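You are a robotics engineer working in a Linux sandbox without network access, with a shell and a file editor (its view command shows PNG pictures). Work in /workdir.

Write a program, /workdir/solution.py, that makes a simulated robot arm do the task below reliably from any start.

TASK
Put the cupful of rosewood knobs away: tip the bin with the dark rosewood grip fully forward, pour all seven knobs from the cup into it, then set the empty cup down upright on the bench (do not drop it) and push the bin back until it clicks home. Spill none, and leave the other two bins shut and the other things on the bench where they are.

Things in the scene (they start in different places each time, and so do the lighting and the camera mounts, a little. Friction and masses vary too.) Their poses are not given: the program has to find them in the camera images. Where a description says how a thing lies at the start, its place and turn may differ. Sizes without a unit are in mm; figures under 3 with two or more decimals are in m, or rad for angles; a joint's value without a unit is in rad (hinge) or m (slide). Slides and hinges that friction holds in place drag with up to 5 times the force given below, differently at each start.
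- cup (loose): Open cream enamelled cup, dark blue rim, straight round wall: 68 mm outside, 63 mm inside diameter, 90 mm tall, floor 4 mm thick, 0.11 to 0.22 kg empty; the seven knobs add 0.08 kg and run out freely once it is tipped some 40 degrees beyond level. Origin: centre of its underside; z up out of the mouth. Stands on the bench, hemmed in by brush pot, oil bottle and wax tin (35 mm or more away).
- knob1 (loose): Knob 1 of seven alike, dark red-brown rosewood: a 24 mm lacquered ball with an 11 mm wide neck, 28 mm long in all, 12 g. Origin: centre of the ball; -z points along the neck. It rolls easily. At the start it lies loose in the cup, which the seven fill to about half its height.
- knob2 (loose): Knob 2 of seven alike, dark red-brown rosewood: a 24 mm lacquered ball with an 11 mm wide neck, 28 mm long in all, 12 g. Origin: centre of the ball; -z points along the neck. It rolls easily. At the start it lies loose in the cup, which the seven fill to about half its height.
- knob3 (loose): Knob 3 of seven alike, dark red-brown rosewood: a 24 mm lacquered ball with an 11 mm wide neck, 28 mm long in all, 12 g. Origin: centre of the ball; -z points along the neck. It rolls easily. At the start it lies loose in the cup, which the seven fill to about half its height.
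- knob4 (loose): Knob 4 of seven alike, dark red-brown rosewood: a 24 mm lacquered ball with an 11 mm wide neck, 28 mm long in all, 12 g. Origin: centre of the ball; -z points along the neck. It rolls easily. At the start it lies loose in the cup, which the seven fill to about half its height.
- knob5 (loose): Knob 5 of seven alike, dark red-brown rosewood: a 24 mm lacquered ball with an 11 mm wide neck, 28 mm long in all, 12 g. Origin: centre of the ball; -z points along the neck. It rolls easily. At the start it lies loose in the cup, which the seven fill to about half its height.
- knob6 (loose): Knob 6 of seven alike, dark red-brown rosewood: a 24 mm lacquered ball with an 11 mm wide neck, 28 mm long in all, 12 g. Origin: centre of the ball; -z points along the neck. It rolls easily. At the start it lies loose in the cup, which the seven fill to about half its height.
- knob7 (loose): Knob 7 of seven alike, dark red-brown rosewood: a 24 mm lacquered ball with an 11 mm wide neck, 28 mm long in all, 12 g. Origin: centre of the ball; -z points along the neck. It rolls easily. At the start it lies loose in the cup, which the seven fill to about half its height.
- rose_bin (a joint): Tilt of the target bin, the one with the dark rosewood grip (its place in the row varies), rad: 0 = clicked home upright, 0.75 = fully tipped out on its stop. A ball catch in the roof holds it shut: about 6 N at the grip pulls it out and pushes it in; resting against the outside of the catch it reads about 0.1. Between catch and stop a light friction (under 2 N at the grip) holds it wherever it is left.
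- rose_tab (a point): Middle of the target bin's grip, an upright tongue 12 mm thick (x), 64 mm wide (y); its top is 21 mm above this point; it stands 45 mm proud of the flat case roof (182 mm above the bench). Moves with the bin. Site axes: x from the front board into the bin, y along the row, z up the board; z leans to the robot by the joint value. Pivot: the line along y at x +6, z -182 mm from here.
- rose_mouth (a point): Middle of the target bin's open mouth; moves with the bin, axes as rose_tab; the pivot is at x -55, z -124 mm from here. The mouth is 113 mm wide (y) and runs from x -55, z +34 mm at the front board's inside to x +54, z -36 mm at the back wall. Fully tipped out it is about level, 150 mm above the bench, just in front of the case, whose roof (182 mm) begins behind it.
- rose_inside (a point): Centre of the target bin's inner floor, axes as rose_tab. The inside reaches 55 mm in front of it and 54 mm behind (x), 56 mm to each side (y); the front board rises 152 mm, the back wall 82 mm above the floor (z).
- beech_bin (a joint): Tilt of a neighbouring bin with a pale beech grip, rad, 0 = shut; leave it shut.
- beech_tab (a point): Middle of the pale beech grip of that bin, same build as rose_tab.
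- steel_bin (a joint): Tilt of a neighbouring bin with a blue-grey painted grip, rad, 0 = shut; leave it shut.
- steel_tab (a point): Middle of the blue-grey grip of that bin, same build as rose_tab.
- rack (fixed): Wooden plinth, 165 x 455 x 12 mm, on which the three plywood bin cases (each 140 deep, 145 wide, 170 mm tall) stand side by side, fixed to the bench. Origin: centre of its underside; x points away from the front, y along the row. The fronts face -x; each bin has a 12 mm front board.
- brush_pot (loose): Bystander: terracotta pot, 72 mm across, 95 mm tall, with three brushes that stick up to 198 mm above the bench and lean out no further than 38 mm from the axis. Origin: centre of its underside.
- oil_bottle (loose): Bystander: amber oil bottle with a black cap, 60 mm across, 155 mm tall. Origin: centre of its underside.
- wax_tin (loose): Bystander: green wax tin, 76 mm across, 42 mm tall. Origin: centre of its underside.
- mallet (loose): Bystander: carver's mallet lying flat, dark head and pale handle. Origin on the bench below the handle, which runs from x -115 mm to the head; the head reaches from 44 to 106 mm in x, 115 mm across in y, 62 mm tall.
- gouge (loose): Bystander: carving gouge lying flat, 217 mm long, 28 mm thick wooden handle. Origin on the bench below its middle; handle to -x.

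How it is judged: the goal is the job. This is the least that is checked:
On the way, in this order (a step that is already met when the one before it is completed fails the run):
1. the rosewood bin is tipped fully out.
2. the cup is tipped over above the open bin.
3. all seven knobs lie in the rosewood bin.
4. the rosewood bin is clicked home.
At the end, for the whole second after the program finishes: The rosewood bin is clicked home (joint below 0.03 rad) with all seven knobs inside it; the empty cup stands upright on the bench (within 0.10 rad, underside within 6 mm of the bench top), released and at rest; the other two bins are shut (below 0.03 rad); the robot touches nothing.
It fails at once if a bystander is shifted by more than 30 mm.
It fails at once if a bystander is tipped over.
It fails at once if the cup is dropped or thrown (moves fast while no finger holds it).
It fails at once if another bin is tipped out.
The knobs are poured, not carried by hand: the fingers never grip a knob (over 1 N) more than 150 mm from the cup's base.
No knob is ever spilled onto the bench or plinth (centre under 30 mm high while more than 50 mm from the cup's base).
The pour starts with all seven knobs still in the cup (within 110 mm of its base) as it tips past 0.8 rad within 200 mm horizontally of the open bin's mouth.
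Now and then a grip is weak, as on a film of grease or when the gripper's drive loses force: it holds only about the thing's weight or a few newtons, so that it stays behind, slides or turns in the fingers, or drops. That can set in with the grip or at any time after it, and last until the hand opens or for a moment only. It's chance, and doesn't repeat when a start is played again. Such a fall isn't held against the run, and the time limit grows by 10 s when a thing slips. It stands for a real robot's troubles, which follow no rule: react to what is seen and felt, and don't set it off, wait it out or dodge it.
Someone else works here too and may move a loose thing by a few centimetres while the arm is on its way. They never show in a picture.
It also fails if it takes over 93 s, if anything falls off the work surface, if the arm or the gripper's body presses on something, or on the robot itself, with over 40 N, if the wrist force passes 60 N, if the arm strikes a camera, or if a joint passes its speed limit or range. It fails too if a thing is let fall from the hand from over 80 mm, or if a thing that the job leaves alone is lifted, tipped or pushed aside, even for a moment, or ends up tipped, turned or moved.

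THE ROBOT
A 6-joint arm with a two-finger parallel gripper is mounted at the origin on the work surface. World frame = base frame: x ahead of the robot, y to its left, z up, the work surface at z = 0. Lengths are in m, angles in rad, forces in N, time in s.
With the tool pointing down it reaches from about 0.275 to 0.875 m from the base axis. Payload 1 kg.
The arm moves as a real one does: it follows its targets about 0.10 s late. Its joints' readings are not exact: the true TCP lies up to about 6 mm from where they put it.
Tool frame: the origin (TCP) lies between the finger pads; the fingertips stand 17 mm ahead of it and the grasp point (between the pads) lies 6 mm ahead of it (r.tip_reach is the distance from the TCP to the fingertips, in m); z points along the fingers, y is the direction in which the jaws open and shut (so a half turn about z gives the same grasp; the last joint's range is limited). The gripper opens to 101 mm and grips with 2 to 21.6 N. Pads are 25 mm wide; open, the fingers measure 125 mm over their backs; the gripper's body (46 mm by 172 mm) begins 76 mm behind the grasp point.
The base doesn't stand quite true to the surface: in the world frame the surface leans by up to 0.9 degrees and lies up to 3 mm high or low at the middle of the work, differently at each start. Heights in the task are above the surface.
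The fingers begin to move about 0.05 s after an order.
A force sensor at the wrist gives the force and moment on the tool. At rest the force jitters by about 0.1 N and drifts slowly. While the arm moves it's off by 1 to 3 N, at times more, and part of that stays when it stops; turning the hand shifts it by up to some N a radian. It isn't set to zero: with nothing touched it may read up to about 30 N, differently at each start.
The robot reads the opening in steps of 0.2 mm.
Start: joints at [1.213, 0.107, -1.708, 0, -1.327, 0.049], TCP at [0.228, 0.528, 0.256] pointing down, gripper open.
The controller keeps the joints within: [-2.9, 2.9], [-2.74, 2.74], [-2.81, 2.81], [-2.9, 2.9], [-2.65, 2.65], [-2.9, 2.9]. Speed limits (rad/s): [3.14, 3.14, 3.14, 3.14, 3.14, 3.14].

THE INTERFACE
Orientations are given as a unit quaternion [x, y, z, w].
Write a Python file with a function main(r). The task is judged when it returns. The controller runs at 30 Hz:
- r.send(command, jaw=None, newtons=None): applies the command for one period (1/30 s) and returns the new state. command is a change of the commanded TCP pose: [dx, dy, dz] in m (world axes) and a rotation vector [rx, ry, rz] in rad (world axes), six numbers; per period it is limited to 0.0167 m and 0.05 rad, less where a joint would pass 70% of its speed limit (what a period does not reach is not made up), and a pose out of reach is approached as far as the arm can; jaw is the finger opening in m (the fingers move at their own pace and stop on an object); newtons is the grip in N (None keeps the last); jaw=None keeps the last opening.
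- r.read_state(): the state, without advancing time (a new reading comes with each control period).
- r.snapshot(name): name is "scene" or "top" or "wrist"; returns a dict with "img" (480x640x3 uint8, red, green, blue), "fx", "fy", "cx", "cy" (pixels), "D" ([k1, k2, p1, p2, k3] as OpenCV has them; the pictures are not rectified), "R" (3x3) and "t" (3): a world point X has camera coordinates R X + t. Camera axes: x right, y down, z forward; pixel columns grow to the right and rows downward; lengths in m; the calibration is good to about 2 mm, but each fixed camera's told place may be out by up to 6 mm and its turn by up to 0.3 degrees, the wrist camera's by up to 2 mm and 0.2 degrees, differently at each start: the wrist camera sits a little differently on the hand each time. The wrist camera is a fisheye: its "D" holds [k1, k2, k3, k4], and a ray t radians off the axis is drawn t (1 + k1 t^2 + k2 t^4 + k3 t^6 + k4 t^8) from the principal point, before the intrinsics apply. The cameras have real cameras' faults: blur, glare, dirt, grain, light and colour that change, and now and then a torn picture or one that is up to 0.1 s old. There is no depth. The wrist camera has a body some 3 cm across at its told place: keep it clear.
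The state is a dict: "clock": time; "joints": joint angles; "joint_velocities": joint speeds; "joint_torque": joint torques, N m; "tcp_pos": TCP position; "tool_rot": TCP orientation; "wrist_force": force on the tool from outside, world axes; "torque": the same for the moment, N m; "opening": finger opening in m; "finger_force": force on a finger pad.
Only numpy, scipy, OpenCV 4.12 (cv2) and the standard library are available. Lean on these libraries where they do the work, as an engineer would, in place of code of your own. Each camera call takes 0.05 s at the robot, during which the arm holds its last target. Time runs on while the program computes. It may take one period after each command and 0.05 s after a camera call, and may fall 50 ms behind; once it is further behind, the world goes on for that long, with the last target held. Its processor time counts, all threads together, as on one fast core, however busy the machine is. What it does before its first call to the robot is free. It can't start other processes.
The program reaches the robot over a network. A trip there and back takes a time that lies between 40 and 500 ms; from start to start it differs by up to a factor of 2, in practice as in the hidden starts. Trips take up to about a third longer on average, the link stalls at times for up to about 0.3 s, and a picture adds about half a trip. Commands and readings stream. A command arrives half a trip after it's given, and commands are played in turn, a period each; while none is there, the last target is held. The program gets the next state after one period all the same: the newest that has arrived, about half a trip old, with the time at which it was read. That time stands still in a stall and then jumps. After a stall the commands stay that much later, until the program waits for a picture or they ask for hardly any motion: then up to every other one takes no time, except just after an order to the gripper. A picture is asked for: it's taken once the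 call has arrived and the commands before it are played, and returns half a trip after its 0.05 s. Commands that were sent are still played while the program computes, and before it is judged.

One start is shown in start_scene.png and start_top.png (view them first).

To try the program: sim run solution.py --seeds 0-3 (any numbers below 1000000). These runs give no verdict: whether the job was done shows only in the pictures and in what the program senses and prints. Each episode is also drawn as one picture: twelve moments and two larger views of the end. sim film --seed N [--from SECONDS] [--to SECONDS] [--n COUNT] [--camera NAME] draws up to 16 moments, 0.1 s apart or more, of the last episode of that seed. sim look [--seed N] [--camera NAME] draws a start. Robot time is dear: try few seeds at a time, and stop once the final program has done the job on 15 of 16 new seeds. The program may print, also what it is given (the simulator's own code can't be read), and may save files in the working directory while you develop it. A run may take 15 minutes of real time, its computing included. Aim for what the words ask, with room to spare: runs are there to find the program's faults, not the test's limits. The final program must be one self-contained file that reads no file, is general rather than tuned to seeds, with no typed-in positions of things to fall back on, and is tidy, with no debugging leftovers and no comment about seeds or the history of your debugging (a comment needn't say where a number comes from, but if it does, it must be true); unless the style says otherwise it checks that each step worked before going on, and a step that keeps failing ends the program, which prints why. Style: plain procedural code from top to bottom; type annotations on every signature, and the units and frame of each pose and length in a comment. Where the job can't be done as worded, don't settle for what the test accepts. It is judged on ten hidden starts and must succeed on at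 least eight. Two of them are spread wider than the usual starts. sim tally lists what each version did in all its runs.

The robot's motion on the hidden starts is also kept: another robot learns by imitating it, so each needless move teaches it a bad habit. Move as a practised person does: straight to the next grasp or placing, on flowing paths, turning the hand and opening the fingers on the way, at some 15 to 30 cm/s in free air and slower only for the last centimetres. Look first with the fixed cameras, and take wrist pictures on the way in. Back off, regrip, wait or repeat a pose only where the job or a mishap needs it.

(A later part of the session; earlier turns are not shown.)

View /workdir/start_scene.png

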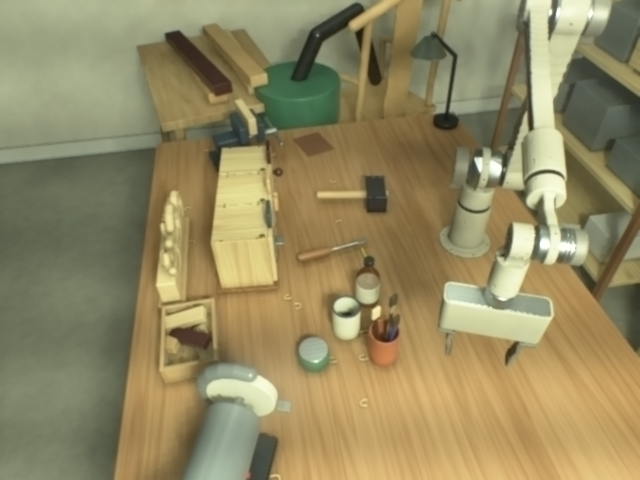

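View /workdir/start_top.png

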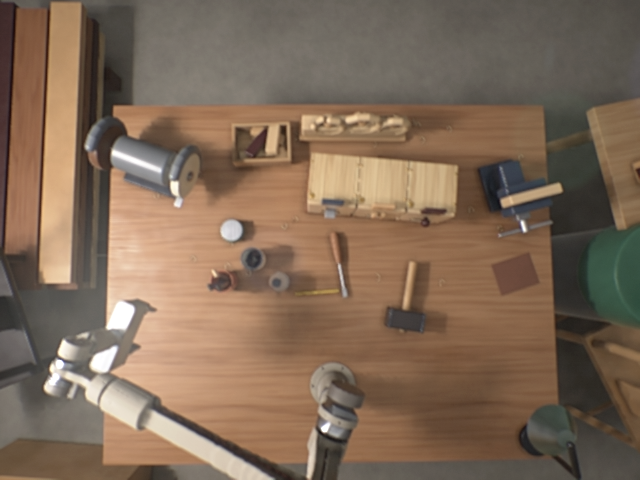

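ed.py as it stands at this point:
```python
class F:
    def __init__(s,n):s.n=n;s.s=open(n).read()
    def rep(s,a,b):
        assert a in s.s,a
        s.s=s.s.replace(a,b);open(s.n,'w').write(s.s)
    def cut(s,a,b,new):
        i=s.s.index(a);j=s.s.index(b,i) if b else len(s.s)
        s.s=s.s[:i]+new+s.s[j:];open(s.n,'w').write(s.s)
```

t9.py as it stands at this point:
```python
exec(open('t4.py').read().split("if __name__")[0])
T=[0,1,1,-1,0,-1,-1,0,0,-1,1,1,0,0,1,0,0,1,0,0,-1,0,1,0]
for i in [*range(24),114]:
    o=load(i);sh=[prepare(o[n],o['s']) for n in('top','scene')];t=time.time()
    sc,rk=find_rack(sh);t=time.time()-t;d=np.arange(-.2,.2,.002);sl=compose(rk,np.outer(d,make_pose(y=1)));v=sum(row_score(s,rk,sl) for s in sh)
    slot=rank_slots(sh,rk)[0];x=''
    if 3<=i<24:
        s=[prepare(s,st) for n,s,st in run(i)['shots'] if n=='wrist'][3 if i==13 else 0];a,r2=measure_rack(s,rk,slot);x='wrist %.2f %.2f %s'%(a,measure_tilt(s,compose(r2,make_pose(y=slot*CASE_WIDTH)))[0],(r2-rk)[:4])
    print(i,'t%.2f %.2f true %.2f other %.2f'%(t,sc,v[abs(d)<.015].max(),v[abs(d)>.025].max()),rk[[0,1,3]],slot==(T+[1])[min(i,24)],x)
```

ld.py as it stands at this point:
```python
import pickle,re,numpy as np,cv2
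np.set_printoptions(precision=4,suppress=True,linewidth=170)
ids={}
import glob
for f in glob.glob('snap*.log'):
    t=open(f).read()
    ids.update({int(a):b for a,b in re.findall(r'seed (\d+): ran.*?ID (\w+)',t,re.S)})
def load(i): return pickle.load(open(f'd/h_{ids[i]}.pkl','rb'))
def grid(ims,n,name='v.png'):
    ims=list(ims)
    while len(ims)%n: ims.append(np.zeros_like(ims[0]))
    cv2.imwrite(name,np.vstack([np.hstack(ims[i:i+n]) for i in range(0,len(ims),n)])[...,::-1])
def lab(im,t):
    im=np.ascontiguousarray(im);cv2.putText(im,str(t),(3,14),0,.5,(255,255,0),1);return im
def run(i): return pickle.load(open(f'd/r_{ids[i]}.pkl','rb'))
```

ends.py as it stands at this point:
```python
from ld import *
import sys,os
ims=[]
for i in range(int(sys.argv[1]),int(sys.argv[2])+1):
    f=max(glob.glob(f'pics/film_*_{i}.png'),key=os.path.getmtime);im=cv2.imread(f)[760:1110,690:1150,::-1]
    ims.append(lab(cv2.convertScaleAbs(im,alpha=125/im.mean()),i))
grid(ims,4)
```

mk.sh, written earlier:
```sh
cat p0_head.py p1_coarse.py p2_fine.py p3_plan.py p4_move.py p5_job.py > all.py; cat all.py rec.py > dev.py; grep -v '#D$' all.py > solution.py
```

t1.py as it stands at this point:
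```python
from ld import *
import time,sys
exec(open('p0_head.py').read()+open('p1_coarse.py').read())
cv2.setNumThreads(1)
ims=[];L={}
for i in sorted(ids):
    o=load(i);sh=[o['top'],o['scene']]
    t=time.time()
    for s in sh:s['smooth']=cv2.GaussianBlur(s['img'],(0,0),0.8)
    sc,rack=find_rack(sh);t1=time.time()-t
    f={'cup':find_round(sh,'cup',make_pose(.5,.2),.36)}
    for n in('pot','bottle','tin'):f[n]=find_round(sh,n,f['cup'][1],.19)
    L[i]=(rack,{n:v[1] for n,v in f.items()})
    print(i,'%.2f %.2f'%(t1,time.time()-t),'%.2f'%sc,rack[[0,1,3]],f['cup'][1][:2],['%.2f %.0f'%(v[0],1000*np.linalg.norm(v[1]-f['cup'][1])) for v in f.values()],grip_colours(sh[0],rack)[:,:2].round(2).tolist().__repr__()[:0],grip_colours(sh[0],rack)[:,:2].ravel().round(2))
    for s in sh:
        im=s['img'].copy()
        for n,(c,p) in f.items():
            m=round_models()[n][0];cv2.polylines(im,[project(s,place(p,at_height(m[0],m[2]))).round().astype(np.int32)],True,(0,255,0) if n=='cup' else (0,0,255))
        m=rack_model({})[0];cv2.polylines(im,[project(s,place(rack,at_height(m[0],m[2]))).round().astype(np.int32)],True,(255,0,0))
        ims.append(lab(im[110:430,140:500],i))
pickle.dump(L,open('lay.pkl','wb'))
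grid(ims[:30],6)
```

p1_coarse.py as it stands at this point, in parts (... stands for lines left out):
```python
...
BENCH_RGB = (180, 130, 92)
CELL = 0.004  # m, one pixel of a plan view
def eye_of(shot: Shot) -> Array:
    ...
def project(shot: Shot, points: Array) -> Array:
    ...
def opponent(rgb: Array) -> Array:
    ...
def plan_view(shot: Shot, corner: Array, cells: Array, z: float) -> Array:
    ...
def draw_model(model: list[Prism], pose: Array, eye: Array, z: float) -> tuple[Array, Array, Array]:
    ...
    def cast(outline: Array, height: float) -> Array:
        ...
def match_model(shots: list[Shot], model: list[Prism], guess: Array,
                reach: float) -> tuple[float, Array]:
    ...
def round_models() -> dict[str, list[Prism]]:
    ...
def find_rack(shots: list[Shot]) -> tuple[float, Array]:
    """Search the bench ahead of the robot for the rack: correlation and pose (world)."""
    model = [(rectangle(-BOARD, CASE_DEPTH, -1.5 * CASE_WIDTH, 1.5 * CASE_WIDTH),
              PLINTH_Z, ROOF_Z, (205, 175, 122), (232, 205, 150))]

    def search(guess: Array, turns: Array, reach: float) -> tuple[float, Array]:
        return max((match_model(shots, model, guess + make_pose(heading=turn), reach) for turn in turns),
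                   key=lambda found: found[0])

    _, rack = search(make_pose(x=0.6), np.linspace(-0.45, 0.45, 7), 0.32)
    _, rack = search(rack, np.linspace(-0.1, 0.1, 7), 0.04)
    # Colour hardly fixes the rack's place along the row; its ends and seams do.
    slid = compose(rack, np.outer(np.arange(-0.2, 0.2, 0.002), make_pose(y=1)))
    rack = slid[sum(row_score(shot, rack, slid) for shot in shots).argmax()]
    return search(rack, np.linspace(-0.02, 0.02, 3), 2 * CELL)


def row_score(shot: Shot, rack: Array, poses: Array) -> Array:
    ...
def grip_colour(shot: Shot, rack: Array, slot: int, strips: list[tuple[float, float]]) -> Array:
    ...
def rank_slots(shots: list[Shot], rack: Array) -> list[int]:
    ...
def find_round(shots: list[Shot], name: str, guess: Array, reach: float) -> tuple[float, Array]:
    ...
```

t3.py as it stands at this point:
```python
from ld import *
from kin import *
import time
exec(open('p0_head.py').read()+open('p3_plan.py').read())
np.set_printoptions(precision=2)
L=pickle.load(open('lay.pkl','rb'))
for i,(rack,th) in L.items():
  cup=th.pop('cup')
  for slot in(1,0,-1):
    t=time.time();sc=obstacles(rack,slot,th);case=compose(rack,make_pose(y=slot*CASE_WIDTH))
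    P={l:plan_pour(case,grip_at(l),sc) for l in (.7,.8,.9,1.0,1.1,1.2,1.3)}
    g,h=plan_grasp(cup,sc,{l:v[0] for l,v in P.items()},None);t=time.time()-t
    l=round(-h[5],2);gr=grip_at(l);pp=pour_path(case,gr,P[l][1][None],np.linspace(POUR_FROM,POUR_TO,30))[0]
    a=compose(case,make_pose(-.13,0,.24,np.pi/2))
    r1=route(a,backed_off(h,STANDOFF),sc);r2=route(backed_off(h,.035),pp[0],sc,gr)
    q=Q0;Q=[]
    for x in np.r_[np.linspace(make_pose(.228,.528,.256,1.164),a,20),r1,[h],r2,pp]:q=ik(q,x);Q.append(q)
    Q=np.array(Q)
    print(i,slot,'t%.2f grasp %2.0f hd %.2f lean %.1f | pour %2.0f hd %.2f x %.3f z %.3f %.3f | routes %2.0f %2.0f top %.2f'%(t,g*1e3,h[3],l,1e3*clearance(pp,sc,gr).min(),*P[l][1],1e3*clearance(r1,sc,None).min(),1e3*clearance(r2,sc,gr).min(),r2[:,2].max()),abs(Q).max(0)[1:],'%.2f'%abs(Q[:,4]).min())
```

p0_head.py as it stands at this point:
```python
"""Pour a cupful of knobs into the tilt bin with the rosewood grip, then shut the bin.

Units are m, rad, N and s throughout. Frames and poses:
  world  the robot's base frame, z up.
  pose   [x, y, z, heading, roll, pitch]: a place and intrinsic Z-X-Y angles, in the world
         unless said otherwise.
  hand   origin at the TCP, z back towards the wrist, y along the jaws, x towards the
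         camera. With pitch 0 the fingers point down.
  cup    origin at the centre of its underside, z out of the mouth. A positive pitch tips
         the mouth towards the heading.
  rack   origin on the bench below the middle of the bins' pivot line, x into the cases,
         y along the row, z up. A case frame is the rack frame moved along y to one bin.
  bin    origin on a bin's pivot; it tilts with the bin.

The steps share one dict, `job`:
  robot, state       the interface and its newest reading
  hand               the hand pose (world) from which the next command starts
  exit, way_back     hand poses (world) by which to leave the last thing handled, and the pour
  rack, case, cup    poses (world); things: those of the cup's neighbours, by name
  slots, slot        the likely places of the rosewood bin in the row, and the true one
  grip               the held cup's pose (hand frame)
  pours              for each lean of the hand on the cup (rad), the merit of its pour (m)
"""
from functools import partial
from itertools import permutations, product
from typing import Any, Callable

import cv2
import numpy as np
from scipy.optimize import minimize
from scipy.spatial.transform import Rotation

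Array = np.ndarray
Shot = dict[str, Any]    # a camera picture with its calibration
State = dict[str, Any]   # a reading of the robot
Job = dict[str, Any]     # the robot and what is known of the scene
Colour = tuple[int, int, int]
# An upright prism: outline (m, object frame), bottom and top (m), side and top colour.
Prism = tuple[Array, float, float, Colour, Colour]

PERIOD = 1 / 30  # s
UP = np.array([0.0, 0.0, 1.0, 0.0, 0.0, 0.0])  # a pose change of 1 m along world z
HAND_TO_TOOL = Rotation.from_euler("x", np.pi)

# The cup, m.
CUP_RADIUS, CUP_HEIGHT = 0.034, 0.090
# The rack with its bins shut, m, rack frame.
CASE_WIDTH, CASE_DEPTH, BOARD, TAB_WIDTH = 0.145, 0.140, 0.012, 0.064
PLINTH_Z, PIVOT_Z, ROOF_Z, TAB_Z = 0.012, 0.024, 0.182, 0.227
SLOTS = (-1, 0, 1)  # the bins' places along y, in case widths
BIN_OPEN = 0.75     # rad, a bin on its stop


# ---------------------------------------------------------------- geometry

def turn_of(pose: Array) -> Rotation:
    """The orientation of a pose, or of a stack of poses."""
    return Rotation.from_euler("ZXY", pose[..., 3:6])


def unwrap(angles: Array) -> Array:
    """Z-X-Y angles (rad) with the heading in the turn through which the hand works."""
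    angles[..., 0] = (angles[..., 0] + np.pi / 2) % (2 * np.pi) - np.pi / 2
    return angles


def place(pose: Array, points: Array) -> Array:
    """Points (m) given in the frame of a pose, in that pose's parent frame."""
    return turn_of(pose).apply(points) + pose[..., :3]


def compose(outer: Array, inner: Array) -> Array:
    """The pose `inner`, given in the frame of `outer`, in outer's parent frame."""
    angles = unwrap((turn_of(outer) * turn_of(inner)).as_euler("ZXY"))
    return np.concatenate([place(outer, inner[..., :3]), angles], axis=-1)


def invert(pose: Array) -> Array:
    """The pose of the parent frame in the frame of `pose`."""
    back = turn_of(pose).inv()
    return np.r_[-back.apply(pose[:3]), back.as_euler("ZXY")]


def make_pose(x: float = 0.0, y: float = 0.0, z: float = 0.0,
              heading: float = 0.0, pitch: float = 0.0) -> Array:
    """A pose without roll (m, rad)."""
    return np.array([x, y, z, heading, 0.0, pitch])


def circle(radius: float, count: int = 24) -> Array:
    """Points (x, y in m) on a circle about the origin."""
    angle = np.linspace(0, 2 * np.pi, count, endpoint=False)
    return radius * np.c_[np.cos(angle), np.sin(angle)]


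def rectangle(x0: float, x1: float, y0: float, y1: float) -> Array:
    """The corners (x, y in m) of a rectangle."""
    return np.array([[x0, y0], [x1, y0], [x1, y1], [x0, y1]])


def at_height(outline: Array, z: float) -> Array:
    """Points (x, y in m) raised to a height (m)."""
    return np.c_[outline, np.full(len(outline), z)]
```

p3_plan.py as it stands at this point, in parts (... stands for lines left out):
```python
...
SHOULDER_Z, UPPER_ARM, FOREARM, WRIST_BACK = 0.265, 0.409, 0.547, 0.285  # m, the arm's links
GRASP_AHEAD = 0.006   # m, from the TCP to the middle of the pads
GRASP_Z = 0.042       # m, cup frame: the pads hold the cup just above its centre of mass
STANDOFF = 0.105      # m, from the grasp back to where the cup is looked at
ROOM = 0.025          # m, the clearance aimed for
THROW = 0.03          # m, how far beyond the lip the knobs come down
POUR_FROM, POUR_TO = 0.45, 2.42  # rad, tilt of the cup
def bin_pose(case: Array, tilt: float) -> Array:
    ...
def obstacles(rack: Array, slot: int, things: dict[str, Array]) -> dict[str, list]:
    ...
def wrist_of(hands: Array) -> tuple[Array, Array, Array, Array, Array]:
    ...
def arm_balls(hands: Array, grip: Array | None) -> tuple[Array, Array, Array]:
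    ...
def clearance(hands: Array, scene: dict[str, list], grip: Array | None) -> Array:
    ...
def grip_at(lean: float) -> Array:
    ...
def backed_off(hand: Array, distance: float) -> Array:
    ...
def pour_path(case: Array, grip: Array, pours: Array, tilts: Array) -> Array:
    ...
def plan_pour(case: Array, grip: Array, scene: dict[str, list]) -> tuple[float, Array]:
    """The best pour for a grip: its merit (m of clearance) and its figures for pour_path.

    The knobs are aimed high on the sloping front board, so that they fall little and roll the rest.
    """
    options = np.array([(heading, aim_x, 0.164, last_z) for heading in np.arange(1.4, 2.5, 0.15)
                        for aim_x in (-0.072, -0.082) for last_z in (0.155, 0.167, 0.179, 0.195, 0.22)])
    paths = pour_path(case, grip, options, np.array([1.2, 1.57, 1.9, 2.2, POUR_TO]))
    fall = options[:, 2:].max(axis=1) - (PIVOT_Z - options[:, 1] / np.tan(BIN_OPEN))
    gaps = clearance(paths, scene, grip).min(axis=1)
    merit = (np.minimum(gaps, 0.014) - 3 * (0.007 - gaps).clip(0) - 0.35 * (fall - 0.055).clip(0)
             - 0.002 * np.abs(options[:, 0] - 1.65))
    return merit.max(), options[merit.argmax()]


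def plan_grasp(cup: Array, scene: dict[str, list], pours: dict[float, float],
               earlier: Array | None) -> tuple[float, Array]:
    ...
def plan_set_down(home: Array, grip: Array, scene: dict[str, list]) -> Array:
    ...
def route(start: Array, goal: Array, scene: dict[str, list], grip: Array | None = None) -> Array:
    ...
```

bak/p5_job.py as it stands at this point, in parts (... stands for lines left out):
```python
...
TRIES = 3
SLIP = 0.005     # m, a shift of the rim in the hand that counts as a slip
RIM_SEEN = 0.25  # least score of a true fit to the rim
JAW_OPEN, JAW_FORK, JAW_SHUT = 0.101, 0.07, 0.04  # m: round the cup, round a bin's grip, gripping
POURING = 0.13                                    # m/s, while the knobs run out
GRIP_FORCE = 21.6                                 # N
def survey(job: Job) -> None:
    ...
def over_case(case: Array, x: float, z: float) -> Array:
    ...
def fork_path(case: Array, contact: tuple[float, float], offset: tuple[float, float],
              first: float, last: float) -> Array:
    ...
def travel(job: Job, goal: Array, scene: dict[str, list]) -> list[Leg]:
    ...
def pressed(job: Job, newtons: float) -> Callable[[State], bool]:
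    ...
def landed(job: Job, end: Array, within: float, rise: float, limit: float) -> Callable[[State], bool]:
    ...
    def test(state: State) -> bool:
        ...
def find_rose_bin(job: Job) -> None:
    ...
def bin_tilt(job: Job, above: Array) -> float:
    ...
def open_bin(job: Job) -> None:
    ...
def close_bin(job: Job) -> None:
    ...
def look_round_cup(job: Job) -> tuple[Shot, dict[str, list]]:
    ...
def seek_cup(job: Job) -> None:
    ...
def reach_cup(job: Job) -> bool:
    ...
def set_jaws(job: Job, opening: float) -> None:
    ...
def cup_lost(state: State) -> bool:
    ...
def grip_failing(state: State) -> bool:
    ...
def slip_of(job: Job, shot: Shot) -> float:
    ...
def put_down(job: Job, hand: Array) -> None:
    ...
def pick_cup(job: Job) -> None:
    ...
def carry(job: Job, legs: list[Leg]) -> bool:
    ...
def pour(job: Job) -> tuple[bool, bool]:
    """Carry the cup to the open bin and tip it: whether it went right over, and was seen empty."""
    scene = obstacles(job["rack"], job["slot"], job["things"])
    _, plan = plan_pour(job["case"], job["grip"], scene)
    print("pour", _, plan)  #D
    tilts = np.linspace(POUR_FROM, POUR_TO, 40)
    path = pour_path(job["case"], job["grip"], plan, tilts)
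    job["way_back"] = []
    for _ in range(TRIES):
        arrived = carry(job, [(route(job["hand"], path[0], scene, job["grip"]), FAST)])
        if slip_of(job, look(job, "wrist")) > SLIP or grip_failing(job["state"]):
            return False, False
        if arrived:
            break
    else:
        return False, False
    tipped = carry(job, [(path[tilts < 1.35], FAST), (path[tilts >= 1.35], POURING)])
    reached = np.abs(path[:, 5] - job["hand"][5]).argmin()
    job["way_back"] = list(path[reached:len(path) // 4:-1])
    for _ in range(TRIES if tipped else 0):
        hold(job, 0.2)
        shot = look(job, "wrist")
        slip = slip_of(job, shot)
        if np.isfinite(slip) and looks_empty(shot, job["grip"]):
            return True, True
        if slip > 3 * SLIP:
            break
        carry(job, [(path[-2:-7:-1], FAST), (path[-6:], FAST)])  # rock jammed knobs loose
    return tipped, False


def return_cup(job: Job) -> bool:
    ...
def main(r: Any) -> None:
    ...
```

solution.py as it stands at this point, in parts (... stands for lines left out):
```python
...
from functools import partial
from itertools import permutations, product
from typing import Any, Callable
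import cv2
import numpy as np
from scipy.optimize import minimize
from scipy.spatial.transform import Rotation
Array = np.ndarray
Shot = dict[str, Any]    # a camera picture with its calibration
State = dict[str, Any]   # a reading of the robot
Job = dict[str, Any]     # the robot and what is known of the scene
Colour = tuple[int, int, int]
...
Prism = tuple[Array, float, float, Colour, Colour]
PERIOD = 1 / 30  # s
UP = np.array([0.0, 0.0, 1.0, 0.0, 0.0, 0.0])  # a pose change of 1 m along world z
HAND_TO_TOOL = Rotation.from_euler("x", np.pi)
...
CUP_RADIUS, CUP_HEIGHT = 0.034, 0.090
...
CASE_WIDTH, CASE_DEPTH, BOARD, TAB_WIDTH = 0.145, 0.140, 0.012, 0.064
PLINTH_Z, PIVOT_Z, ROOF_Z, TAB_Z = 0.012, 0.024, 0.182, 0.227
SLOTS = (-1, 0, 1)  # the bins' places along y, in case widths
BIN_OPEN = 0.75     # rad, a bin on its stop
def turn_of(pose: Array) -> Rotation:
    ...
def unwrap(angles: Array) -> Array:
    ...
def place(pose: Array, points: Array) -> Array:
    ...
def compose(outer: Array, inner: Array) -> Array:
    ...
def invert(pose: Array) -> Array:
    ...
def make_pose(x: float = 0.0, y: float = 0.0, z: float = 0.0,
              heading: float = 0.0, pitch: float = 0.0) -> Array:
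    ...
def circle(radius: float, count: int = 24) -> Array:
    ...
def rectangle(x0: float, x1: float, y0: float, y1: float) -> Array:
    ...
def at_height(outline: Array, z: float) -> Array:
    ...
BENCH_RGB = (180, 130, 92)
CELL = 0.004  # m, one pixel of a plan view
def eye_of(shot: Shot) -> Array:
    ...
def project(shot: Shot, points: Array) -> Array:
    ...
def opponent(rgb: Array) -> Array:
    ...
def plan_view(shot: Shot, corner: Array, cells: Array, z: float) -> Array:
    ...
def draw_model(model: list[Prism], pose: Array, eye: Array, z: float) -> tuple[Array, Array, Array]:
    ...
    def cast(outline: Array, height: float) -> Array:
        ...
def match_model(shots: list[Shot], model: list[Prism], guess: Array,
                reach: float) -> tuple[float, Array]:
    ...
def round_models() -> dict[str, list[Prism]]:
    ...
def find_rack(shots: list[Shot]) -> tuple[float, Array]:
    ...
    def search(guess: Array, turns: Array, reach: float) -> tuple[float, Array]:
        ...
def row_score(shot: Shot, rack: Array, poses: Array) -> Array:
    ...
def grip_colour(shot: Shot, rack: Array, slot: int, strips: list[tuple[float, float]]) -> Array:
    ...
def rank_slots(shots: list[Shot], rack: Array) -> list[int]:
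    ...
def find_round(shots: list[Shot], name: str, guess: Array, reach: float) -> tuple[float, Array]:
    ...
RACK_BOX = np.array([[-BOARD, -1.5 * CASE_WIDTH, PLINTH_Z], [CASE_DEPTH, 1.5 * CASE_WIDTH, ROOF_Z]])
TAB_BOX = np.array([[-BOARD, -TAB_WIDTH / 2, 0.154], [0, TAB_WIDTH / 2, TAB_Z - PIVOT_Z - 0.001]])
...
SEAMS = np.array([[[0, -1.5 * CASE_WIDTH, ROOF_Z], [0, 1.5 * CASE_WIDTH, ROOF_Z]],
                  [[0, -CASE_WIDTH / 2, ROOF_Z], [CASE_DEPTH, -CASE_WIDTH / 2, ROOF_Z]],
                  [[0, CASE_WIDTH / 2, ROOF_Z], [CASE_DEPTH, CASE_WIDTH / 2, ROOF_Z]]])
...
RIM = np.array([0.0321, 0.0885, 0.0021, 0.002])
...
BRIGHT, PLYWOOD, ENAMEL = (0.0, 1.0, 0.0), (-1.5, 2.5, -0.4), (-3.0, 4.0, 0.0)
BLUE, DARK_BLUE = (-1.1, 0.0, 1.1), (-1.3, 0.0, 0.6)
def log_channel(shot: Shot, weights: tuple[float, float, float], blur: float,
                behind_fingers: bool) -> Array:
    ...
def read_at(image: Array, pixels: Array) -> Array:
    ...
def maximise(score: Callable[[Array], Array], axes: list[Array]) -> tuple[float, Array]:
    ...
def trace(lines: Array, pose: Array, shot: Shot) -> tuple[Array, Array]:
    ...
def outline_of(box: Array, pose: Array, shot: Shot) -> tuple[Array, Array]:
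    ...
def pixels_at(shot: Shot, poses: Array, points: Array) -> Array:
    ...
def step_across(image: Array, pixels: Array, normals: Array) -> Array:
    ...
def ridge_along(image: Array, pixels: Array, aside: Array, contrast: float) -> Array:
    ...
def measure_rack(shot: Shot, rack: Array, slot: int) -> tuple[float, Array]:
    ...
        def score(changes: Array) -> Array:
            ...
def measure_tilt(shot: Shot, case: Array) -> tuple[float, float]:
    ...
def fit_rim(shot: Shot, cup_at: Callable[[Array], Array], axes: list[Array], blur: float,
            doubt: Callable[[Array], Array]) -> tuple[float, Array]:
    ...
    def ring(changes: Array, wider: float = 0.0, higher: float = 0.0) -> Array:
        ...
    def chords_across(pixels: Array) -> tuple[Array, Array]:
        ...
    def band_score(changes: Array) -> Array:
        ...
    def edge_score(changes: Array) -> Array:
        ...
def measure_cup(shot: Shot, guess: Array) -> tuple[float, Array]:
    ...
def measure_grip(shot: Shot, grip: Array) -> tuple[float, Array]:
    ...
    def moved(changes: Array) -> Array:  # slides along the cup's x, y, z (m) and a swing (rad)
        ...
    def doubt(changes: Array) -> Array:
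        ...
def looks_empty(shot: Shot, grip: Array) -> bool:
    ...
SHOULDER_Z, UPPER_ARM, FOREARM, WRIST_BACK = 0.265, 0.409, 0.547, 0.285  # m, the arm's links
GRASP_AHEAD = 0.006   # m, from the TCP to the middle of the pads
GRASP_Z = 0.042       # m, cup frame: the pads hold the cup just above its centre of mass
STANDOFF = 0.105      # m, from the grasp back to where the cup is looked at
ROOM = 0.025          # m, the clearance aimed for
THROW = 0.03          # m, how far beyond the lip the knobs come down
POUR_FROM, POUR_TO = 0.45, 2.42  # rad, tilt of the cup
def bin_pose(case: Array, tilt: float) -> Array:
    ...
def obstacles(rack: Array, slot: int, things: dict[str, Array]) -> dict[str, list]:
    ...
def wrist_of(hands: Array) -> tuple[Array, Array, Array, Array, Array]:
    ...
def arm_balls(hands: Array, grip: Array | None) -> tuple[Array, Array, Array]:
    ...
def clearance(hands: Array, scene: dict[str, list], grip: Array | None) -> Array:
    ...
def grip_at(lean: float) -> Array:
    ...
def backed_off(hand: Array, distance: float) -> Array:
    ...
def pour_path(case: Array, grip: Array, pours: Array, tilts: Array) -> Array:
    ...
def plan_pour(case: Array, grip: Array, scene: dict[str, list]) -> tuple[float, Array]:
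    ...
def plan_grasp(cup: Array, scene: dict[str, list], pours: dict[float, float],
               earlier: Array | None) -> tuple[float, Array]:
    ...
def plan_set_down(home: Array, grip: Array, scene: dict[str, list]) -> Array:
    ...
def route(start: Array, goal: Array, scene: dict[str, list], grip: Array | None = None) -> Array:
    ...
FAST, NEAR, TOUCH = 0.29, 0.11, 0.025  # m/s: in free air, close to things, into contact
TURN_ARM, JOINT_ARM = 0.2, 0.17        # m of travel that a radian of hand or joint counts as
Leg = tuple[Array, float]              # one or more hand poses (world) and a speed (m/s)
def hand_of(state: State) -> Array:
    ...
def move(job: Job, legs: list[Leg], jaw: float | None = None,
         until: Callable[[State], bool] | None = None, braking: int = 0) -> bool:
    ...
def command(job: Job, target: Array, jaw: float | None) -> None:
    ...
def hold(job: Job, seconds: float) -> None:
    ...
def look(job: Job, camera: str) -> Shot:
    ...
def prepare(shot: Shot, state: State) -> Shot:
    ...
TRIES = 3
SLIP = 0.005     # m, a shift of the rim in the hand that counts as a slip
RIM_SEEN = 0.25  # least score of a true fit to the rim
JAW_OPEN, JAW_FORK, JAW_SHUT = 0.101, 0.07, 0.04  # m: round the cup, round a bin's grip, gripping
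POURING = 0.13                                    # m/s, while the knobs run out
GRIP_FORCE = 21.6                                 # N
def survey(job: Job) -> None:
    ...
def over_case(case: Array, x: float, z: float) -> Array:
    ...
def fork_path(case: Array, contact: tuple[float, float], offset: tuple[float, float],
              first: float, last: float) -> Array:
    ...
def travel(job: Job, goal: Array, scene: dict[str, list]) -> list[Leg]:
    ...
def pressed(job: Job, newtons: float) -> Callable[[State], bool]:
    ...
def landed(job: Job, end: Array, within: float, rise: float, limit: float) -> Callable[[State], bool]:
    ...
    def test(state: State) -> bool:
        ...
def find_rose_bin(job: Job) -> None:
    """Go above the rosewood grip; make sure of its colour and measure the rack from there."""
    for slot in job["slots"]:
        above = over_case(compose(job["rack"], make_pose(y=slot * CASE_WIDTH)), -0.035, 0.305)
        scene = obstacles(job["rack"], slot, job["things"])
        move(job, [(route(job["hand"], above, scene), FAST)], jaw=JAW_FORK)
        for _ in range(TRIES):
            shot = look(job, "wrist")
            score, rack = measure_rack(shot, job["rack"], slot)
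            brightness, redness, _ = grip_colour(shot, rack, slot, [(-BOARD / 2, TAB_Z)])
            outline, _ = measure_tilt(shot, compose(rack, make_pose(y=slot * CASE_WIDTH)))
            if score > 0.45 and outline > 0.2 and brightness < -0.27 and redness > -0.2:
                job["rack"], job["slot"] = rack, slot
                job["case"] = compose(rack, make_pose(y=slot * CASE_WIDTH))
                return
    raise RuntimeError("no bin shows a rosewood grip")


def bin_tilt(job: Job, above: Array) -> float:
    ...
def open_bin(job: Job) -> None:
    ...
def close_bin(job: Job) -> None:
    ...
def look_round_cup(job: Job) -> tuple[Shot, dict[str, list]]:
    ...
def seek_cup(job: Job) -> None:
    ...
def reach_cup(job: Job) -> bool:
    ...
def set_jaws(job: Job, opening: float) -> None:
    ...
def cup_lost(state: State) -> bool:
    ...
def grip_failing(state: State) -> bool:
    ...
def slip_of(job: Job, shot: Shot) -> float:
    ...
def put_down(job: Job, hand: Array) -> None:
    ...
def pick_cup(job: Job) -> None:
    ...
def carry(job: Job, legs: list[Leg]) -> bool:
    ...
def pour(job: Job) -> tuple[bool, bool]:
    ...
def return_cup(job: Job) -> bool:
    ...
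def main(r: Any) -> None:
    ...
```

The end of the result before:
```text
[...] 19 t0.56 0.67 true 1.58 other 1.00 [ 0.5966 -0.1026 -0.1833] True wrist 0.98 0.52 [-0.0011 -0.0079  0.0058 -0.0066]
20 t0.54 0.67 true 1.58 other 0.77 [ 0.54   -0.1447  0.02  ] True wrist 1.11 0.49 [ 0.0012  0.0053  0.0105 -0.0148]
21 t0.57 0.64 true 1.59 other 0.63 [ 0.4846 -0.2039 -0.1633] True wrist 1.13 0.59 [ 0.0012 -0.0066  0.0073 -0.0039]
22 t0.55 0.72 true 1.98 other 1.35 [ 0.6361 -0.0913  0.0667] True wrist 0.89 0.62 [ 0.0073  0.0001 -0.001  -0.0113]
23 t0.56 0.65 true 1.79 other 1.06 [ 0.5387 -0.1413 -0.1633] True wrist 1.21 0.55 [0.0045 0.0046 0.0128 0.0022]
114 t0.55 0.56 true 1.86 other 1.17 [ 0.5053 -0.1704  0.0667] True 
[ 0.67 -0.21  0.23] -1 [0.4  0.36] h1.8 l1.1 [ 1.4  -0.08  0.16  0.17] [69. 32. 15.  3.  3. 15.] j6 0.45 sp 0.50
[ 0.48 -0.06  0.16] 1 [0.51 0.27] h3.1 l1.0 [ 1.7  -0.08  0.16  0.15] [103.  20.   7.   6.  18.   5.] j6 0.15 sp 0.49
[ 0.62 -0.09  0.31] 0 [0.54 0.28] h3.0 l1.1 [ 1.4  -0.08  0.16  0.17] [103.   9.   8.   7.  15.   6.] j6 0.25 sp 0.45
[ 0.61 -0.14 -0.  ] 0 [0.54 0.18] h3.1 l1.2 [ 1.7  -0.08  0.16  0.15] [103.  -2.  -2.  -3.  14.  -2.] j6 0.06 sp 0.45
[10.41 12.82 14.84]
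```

```bash
cd /workdir; python3 - <<'E'
from ed import F
f=F('p1_coarse.py')
f.cut("    # Colour hardly","    return search(rack, np.linspace(-0.02",'''    # Colour alone fixes the place along the row only weakly, so ends and seams count too.
    slid = compose(rack, np.outer(np.arange(-0.2, 0.2, 0.002), make_pose(y=1)))
    edges = sum(row_score(shot, rack, slid) for shot in shots)
    peaks = sorted(find_peaks(edges, distance=10)[0], key=lambda peak: -edges[peak])[:5]
    merits = [edges[peak] + 3 * match_model(shots, model, slid[peak], CELL)[0] for peak in peaks]
    print("merits", np.sort(merits)[::-1].round(2)[:2], end=" ")  #D
    rack = slid[peaks[np.argmax(merits)]]
''')
F('p0_head.py').rep("from scipy.spatial","from scipy.signal import find_peaks\nfrom scipy.spatial")
F('p3_plan.py').rep("np.array([1.2, 1.57, 1.9, 2.2, POUR_TO])","np.array([POUR_FROM, 1.2, 1.57, 1.9, 2.2, POUR_TO])")
f=F('p5_job.py');f.rep('print("pour", _, plan)','print("pour", _, plan.round(3))')
E
OMP_NUM_THREADS=1 python3 t9.py | cut -c1-110; sed -i '/print("merits"/d' p1_coarse.py; sh mk.sh
(sim run dev.py --seeds 114; sim run dev.py --seeds 3;  sim run dev.py --seeds 8-9) > snap8.log; python3 summ.py snap8.log; sim tally | tail -1
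```

```text
merits [3.24 1.5 ] 0 t0.64 0.59 true 1.41 other 0.81 [ 0.6387 -0.044  -0.2033] True 
merits [3.46 2.02] 1 t0.63 0.71 true 1.38 other 0.83 [ 0.499  -0.1353  0.1633] True 
merits [3.24 2.23] 2 t0.63 0.61 true 1.51 other 0.76 [ 0.5785 -0.0319 -0.1633] True 
merits [3.55 1.91] 3 t0.62 0.58 true 1.81 other 1.23 [ 0.5107 -0.1687  0.0333] True wrist 1.02 0.49 [ 0.0019 -
merits [3.72 2.21] 4 t0.64 0.64 true 1.80 other 0.80 [ 0.501  -0.082  -0.1833] True wrist 1.12 0.54 [0.0053 0.
merits [3.43 2.28] 5 t0.63 0.71 true 1.30 other 0.95 [ 0.5958 -0.0047 -0.0833] True wrist 1.24 0.52 [ 0.0015  
merits [3.73 2.22] 6 t0.62 0.64 true 1.81 other 0.94 [ 0.5147 -0.1373 -0.0467] True wrist 1.23 0.57 [ 0.0019  
merits [3.69 1.95] 7 t0.64 0.61 true 1.86 other 1.28 [ 0.5526 -0.1246 -0.1167] True wrist 0.94 0.55 [ 0.007  -
merits [4.18 2.34] 8 t0.65 0.68 true 2.13 other 1.02 [ 0.5056 -0.0473  0.1167] True wrist 1.07 0.50 [ 0.0012  
merits [3.11 2.13] 9 t0.64 0.63 true 1.16 other 0.87 [ 0.5687 -0.1233  0.1367] True wrist 1.19 0.50 [ 0.0001 -
merits [3.92 2.03] 10 t0.64 0.66 true 1.94 other 0.98 [ 0.5258 -0.2006 -0.15  ] True wrist 0.89 0.62 [ 0.0028 
merits [3.13 1.97] 11 t0.64 0.62 true 1.14 other 0.80 [ 0.4939 -0.1746 -0.2033] True wrist 0.64 0.48 [ 0.0034 
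merits [3.41 2.37] 12 t0.65 0.64 true 1.54 other 0.77 [ 0.6211 -0.2007 -0.1167] True wrist 1.00 0.49 [-0.0037 
merits [3.02 2.01] 13 t0.63 0.58 true 1.30 other 1.14 [ 0.6158 -0.142  -0.08  ] True wrist 1.16 0.57 [ 0.0023 
merits [3.78 1.95] 14 t0.65 0.63 true 1.85 other 0.75 [ 0.6176 -0.1646  0.15  ] True wrist 0.80 0.54 [-0.0009 
merits [3.   1.88] 15 t0.65 0.58 true 1.13 other 1.01 [ 0.5193 -0.1546 -0.2033] True wrist 1.01 0.37 [ 0.0021 
merits [3.16 1.98] 16 t0.63 0.59 true 1.37 other 0.72 [ 0.4957 -0.044  -0.0667] True wrist 1.08 0.51 [ 0.0018 
merits [3.72 1.75] 17 t0.65 0.65 true 1.81 other 1.03 [ 0.6359 -0.0713 -0.0667] True wrist 0.75 0.52 [ 0.0013 
merits [2.63 1.75] 18 t0.65 0.57 true 0.99 other 0.98 [ 0.604  -0.0733 -0.1633] True wrist 0.94 0.43 [-0.0039 
merits [3.58 2.08] 19 t0.63 0.67 true 1.58 other 1.00 [ 0.5966 -0.1026 -0.1833] True wrist 0.98 0.52 [-0.0011 
merits [3.51 1.93] 20 t0.62 0.67 true 1.58 other 0.77 [ 0.54   -0.1447  0.02  ] True wrist 1.11 0.49 [ 0.0012 
merits [3.33 2.05] 21 t0.64 0.64 true 1.59 other 0.63 [ 0.4846 -0.2039 -0.1633] True wrist 1.13 0.59 [ 0.0012 
merits [4.15 2.02] 22 t0.61 0.72 true 1.98 other 1.35 [ 0.6361 -0.0913  0.0667] True wrist 0.89 0.62 [ 0.0073 
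merits [3.6  1.95] 23 t0.63 0.65 true 1.79 other 1.06 [ 0.5387 -0.1413 -0.1633] True wrist 1.21 0.55 [0.0045 0
merits [3.45 2.13] 114 t0.61 0.56 true 1.86 other 1.17 [ 0.5053 -0.1704  0.0667] True 
seed 114: ran (32.4 s | {'wrist_N': 9.8, 'joint_speed': 0.42} | rack1 0.59 z2 c-0.58/0.21 | open T 0.763 | cup 0.63 6,6,-1 | gap28 h2.3 l0.9 | cup 0.74 0,-0,-0 | g0.72/2 | pour 1.7 -0.082 0.164 0.167 | g0.59/1 | g0.48/4 | g0.76/0 | landT-4 | st0.78 | tilt@31.1 0.46 0.005 | DONE
seed 3: ran (36.58 s | {'wrist_N': 12.43, 'joint_speed': 0.52} | rack-1 1.02 z4 c-0.59/0.16 | open F 0.783 | tilt@8.9 0.46 0.750 | cup 0.67 2,4,1 | gap9 h2.9 l0.9 | cup 0.75 -0,0,-0 | g0.71/1 | pour 1.85 -0.082 0.164 0.155 | g0.56/1 | g0.51/6 !!grip 22.3583 0.51 0.0062 [ 0.001 -0.001  0.001  0.     0.    -0.065] 0.068068 21.594409924191833 | g0.76/1 | landT-2 | st0.79 | tilt@35.3 0.49 -0.000 | DONE
seed 8: ran (33.72 s | {'wrist_N': 9.31, 'joint_speed': 0.41} | rack0 1.06 z4 c-0.66/0.26 | open T 0.761 | cup 0.62 2,4,2 | gap18 h2.7 l1.1 | cup 0.70 0,-0,0 | g0.70/0 | pour 1.4 -0.082 0.164 0.167 | g0.65/2 | g0.48/2 | g0.73/2 | landT-4 | st0.74 | tilt@32.4 0.48 -0.005 | DONE
seed 9: ran (36.81 s | {'wrist_N': 10.51, 'joint_speed': 0.52} | rack-1 1.18 z4 c-0.60/0.13 | open T 0.767 | cup 0.61 -1,-3,2 | gap26 h2.7 l0.9 | cup 0.73 -0,-0,-2 | g0.69/0 | pour 1.85 -0.082 0.164 0.155 | g0.55/2 | g0.47/2 | g0.71/3 | landT-3 | st0.77 | tilt@35.5 0.48 -0.000 | DONE
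The program as it stands hasn't run.
```

```bash
cd /workdir; sim tally | tail -3; sim film --seed 9 --from 20.3 --to 22.4 --n 16 --camera wrist; cp $(ls -t pics/* | head -1) v.png; python3 -c "
from ld import *
print([(round(st['clock'],1)) for n,s,st in run(9)['shots'] if n=='wrist'])"
```

View /workdir/v.png

```text
version 12, solution.py: 16 runs, on seeds 100-115; peak wrist force 25 N, highest fall 133 mm, largest shift of a thing to be left alone 0 mm
version 13, dev.py: 4 runs, on seeds 3,8-9,114; peak wrist force 12 N, highest fall 78 mm, largest shift of a thing to be left alone 0 mm
The program as it stands hasn't run.
picture: /workdir/pics/part_4_9.png
[4.8, 10.8, 12.5, 13.9, 17.5, 21.6, 26.8, 28.7, 35.5]
```

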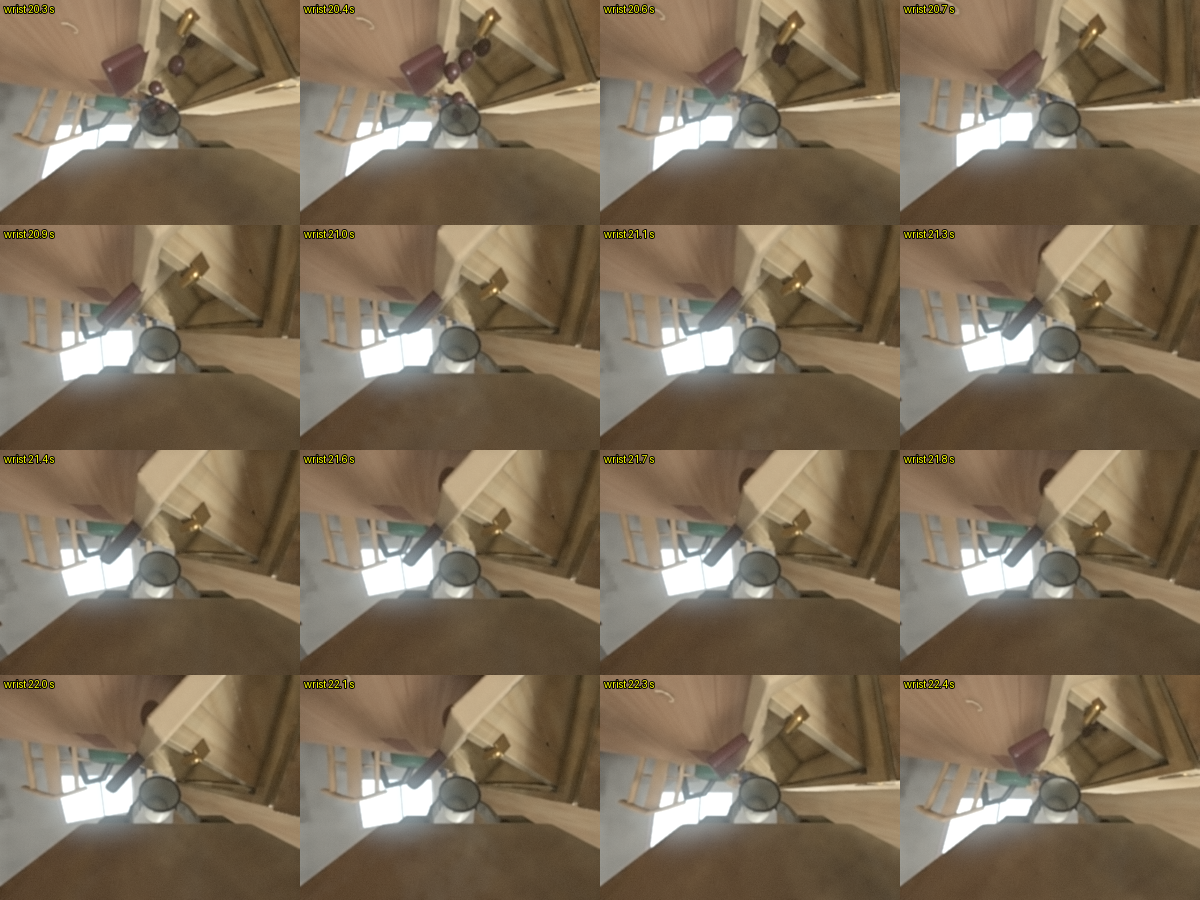

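```bash
cd /workdir; sed -i 's/score > 0.45 and outline/score > 0.4 and outline/' p5_job.py; sh mk.sh; grep -nE "#D|seed" solution.py; python3 - <<'E'
import ast
t=ast.parse(open('solution.py').read())
print('unannotated:',[f.name for f in ast.walk(t) if isinstance(f,ast.FunctionDef) and (f.returns is None or any(a.annotation is None for a in f.args.args))])
E
grep -n "print(" solution.py; sim run solution.py --seeds 200-215 | grep -vE "drawn|printed" | sed 's/peaks (.*):/ /; s/Done:.*/Done/' | cut -c1-150; sim tally | tail -1; python3 ends.py 200 215
```

View /workdir/v.png

```text
unannotated: []
1009:        print("The cup slipped as it was lifted; gripping it again.")
1057:        print("The cup fell out of the fingers.")
1088:            print("The cup slipped or did not empty; gripping it again.")
1092:        print("Done: the cup is empty and stands on the bench, and the rosewood bin is shut.")
1094:        print(f"Stopped: {reason}.")
seed 200: ran (41.19 s, 1.64 s of it while the program computed)
    {'wrist_N': 11.5, 'joint_speed': 0.43}
    The cup slipped as it was lifted; gripping it again.
    Done
seed 201: ran (37.02 s, 1.42 s of it while the program computed)
    {'wrist_N': 9.86, 'joint_speed': 0.47}
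    Done
seed 202: ran (31.26 s, 1.4 s of it while the program computed)
    {'wrist_N': 13.04, 'joint_speed': 0.46}
    Done
seed 203: ran (30.79 s, 1.42 s of it while the program computed)
    {'wrist_N': 12.17, 'joint_speed': 0.43}
    Done
seed 204: ran (31.45 s, 1.43 s of it while the program computed)
    {'wrist_N': 9.99, 'joint_speed': 0.42}
    Done
seed 205: ran (32.28 s, 1.52 s of it while the program computed)
    {'wrist_N': 10.53, 'joint_speed': 0.43}
    Done
seed 206: ran (40.95 s, 1.57 s of it while the program computed)
    {'wrist_N': 11.34, 'joint_speed': 0.44}
    The cup slipped as it was lifted; gripping it again.
    Done
seed 207: ran (35.3 s, 1.42 s of it while the program computed)
    {'wrist_N': 12.21, 'joint_speed': 0.48}
    Done
seed 208: ran (30.4 s, 1.38 s of it while the program computed)
    {'wrist_N': 11.09, 'joint_speed': 0.54}
    Done
seed 209: ran (33.82 s, 1.43 s of it while the program computed)
    {'wrist_N': 13.7, 'joint_speed': 0.4}
    Done
seed 210: ran (30.1 s, 1.38 s of it while the program computed)
    {'wrist_N': 10.16, 'joint_speed': 0.48}
    Done
seed 211: ran (36.47 s, 1.48 s of it while the program computed)
    {'wrist_N': 9.73, 'joint_speed': 0.52}
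    Done
seed 212: ran (33.42 s, 1.41 s of it while the program computed)
    {'wrist_N': 10.87, 'joint_speed': 0.44}
    Done
seed 213: ran (32.72 s, 1.36 s of it while the program computed)
    {'wrist_N': 9.22, 'joint_speed': 0.43}
    Done
seed 214: ran (31.31 s, 1.43 s of it while the program computed)
    {'wrist_N': 11.45, 'joint_speed': 0.43}
    Done
seed 215: ran (34.18 s, 1.46 s of it while the program computed)
    {'wrist_N': 11.26, 'joint_speed': 0.5}
    Done
16 run
version 14, solution.py as it stands: 16 runs, on seeds 200-215; peak wrist force 14 N, highest fall 75 mm, largest shift of a thing to be left alone 0 mm
```

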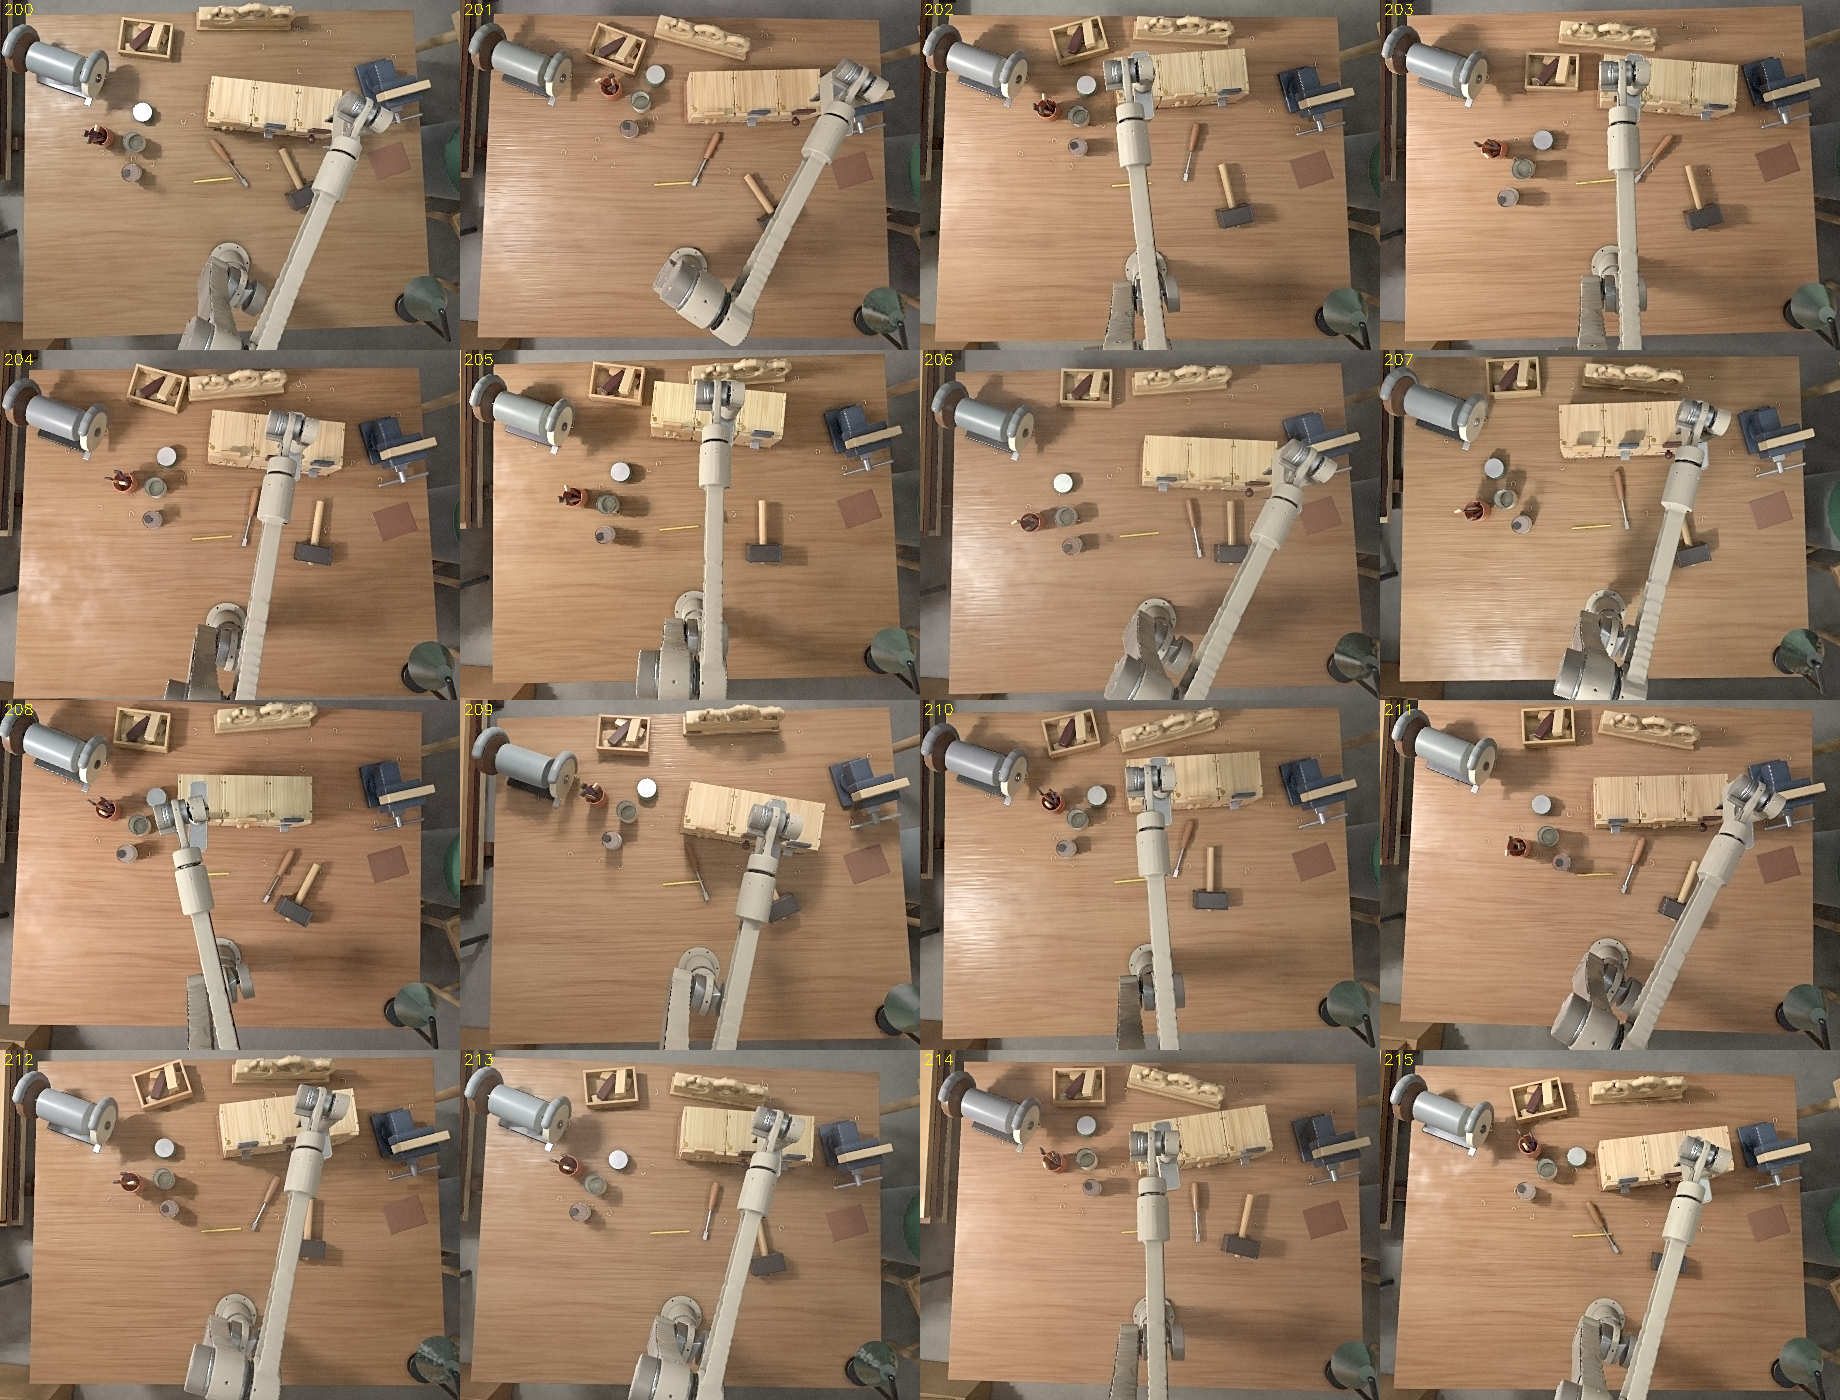

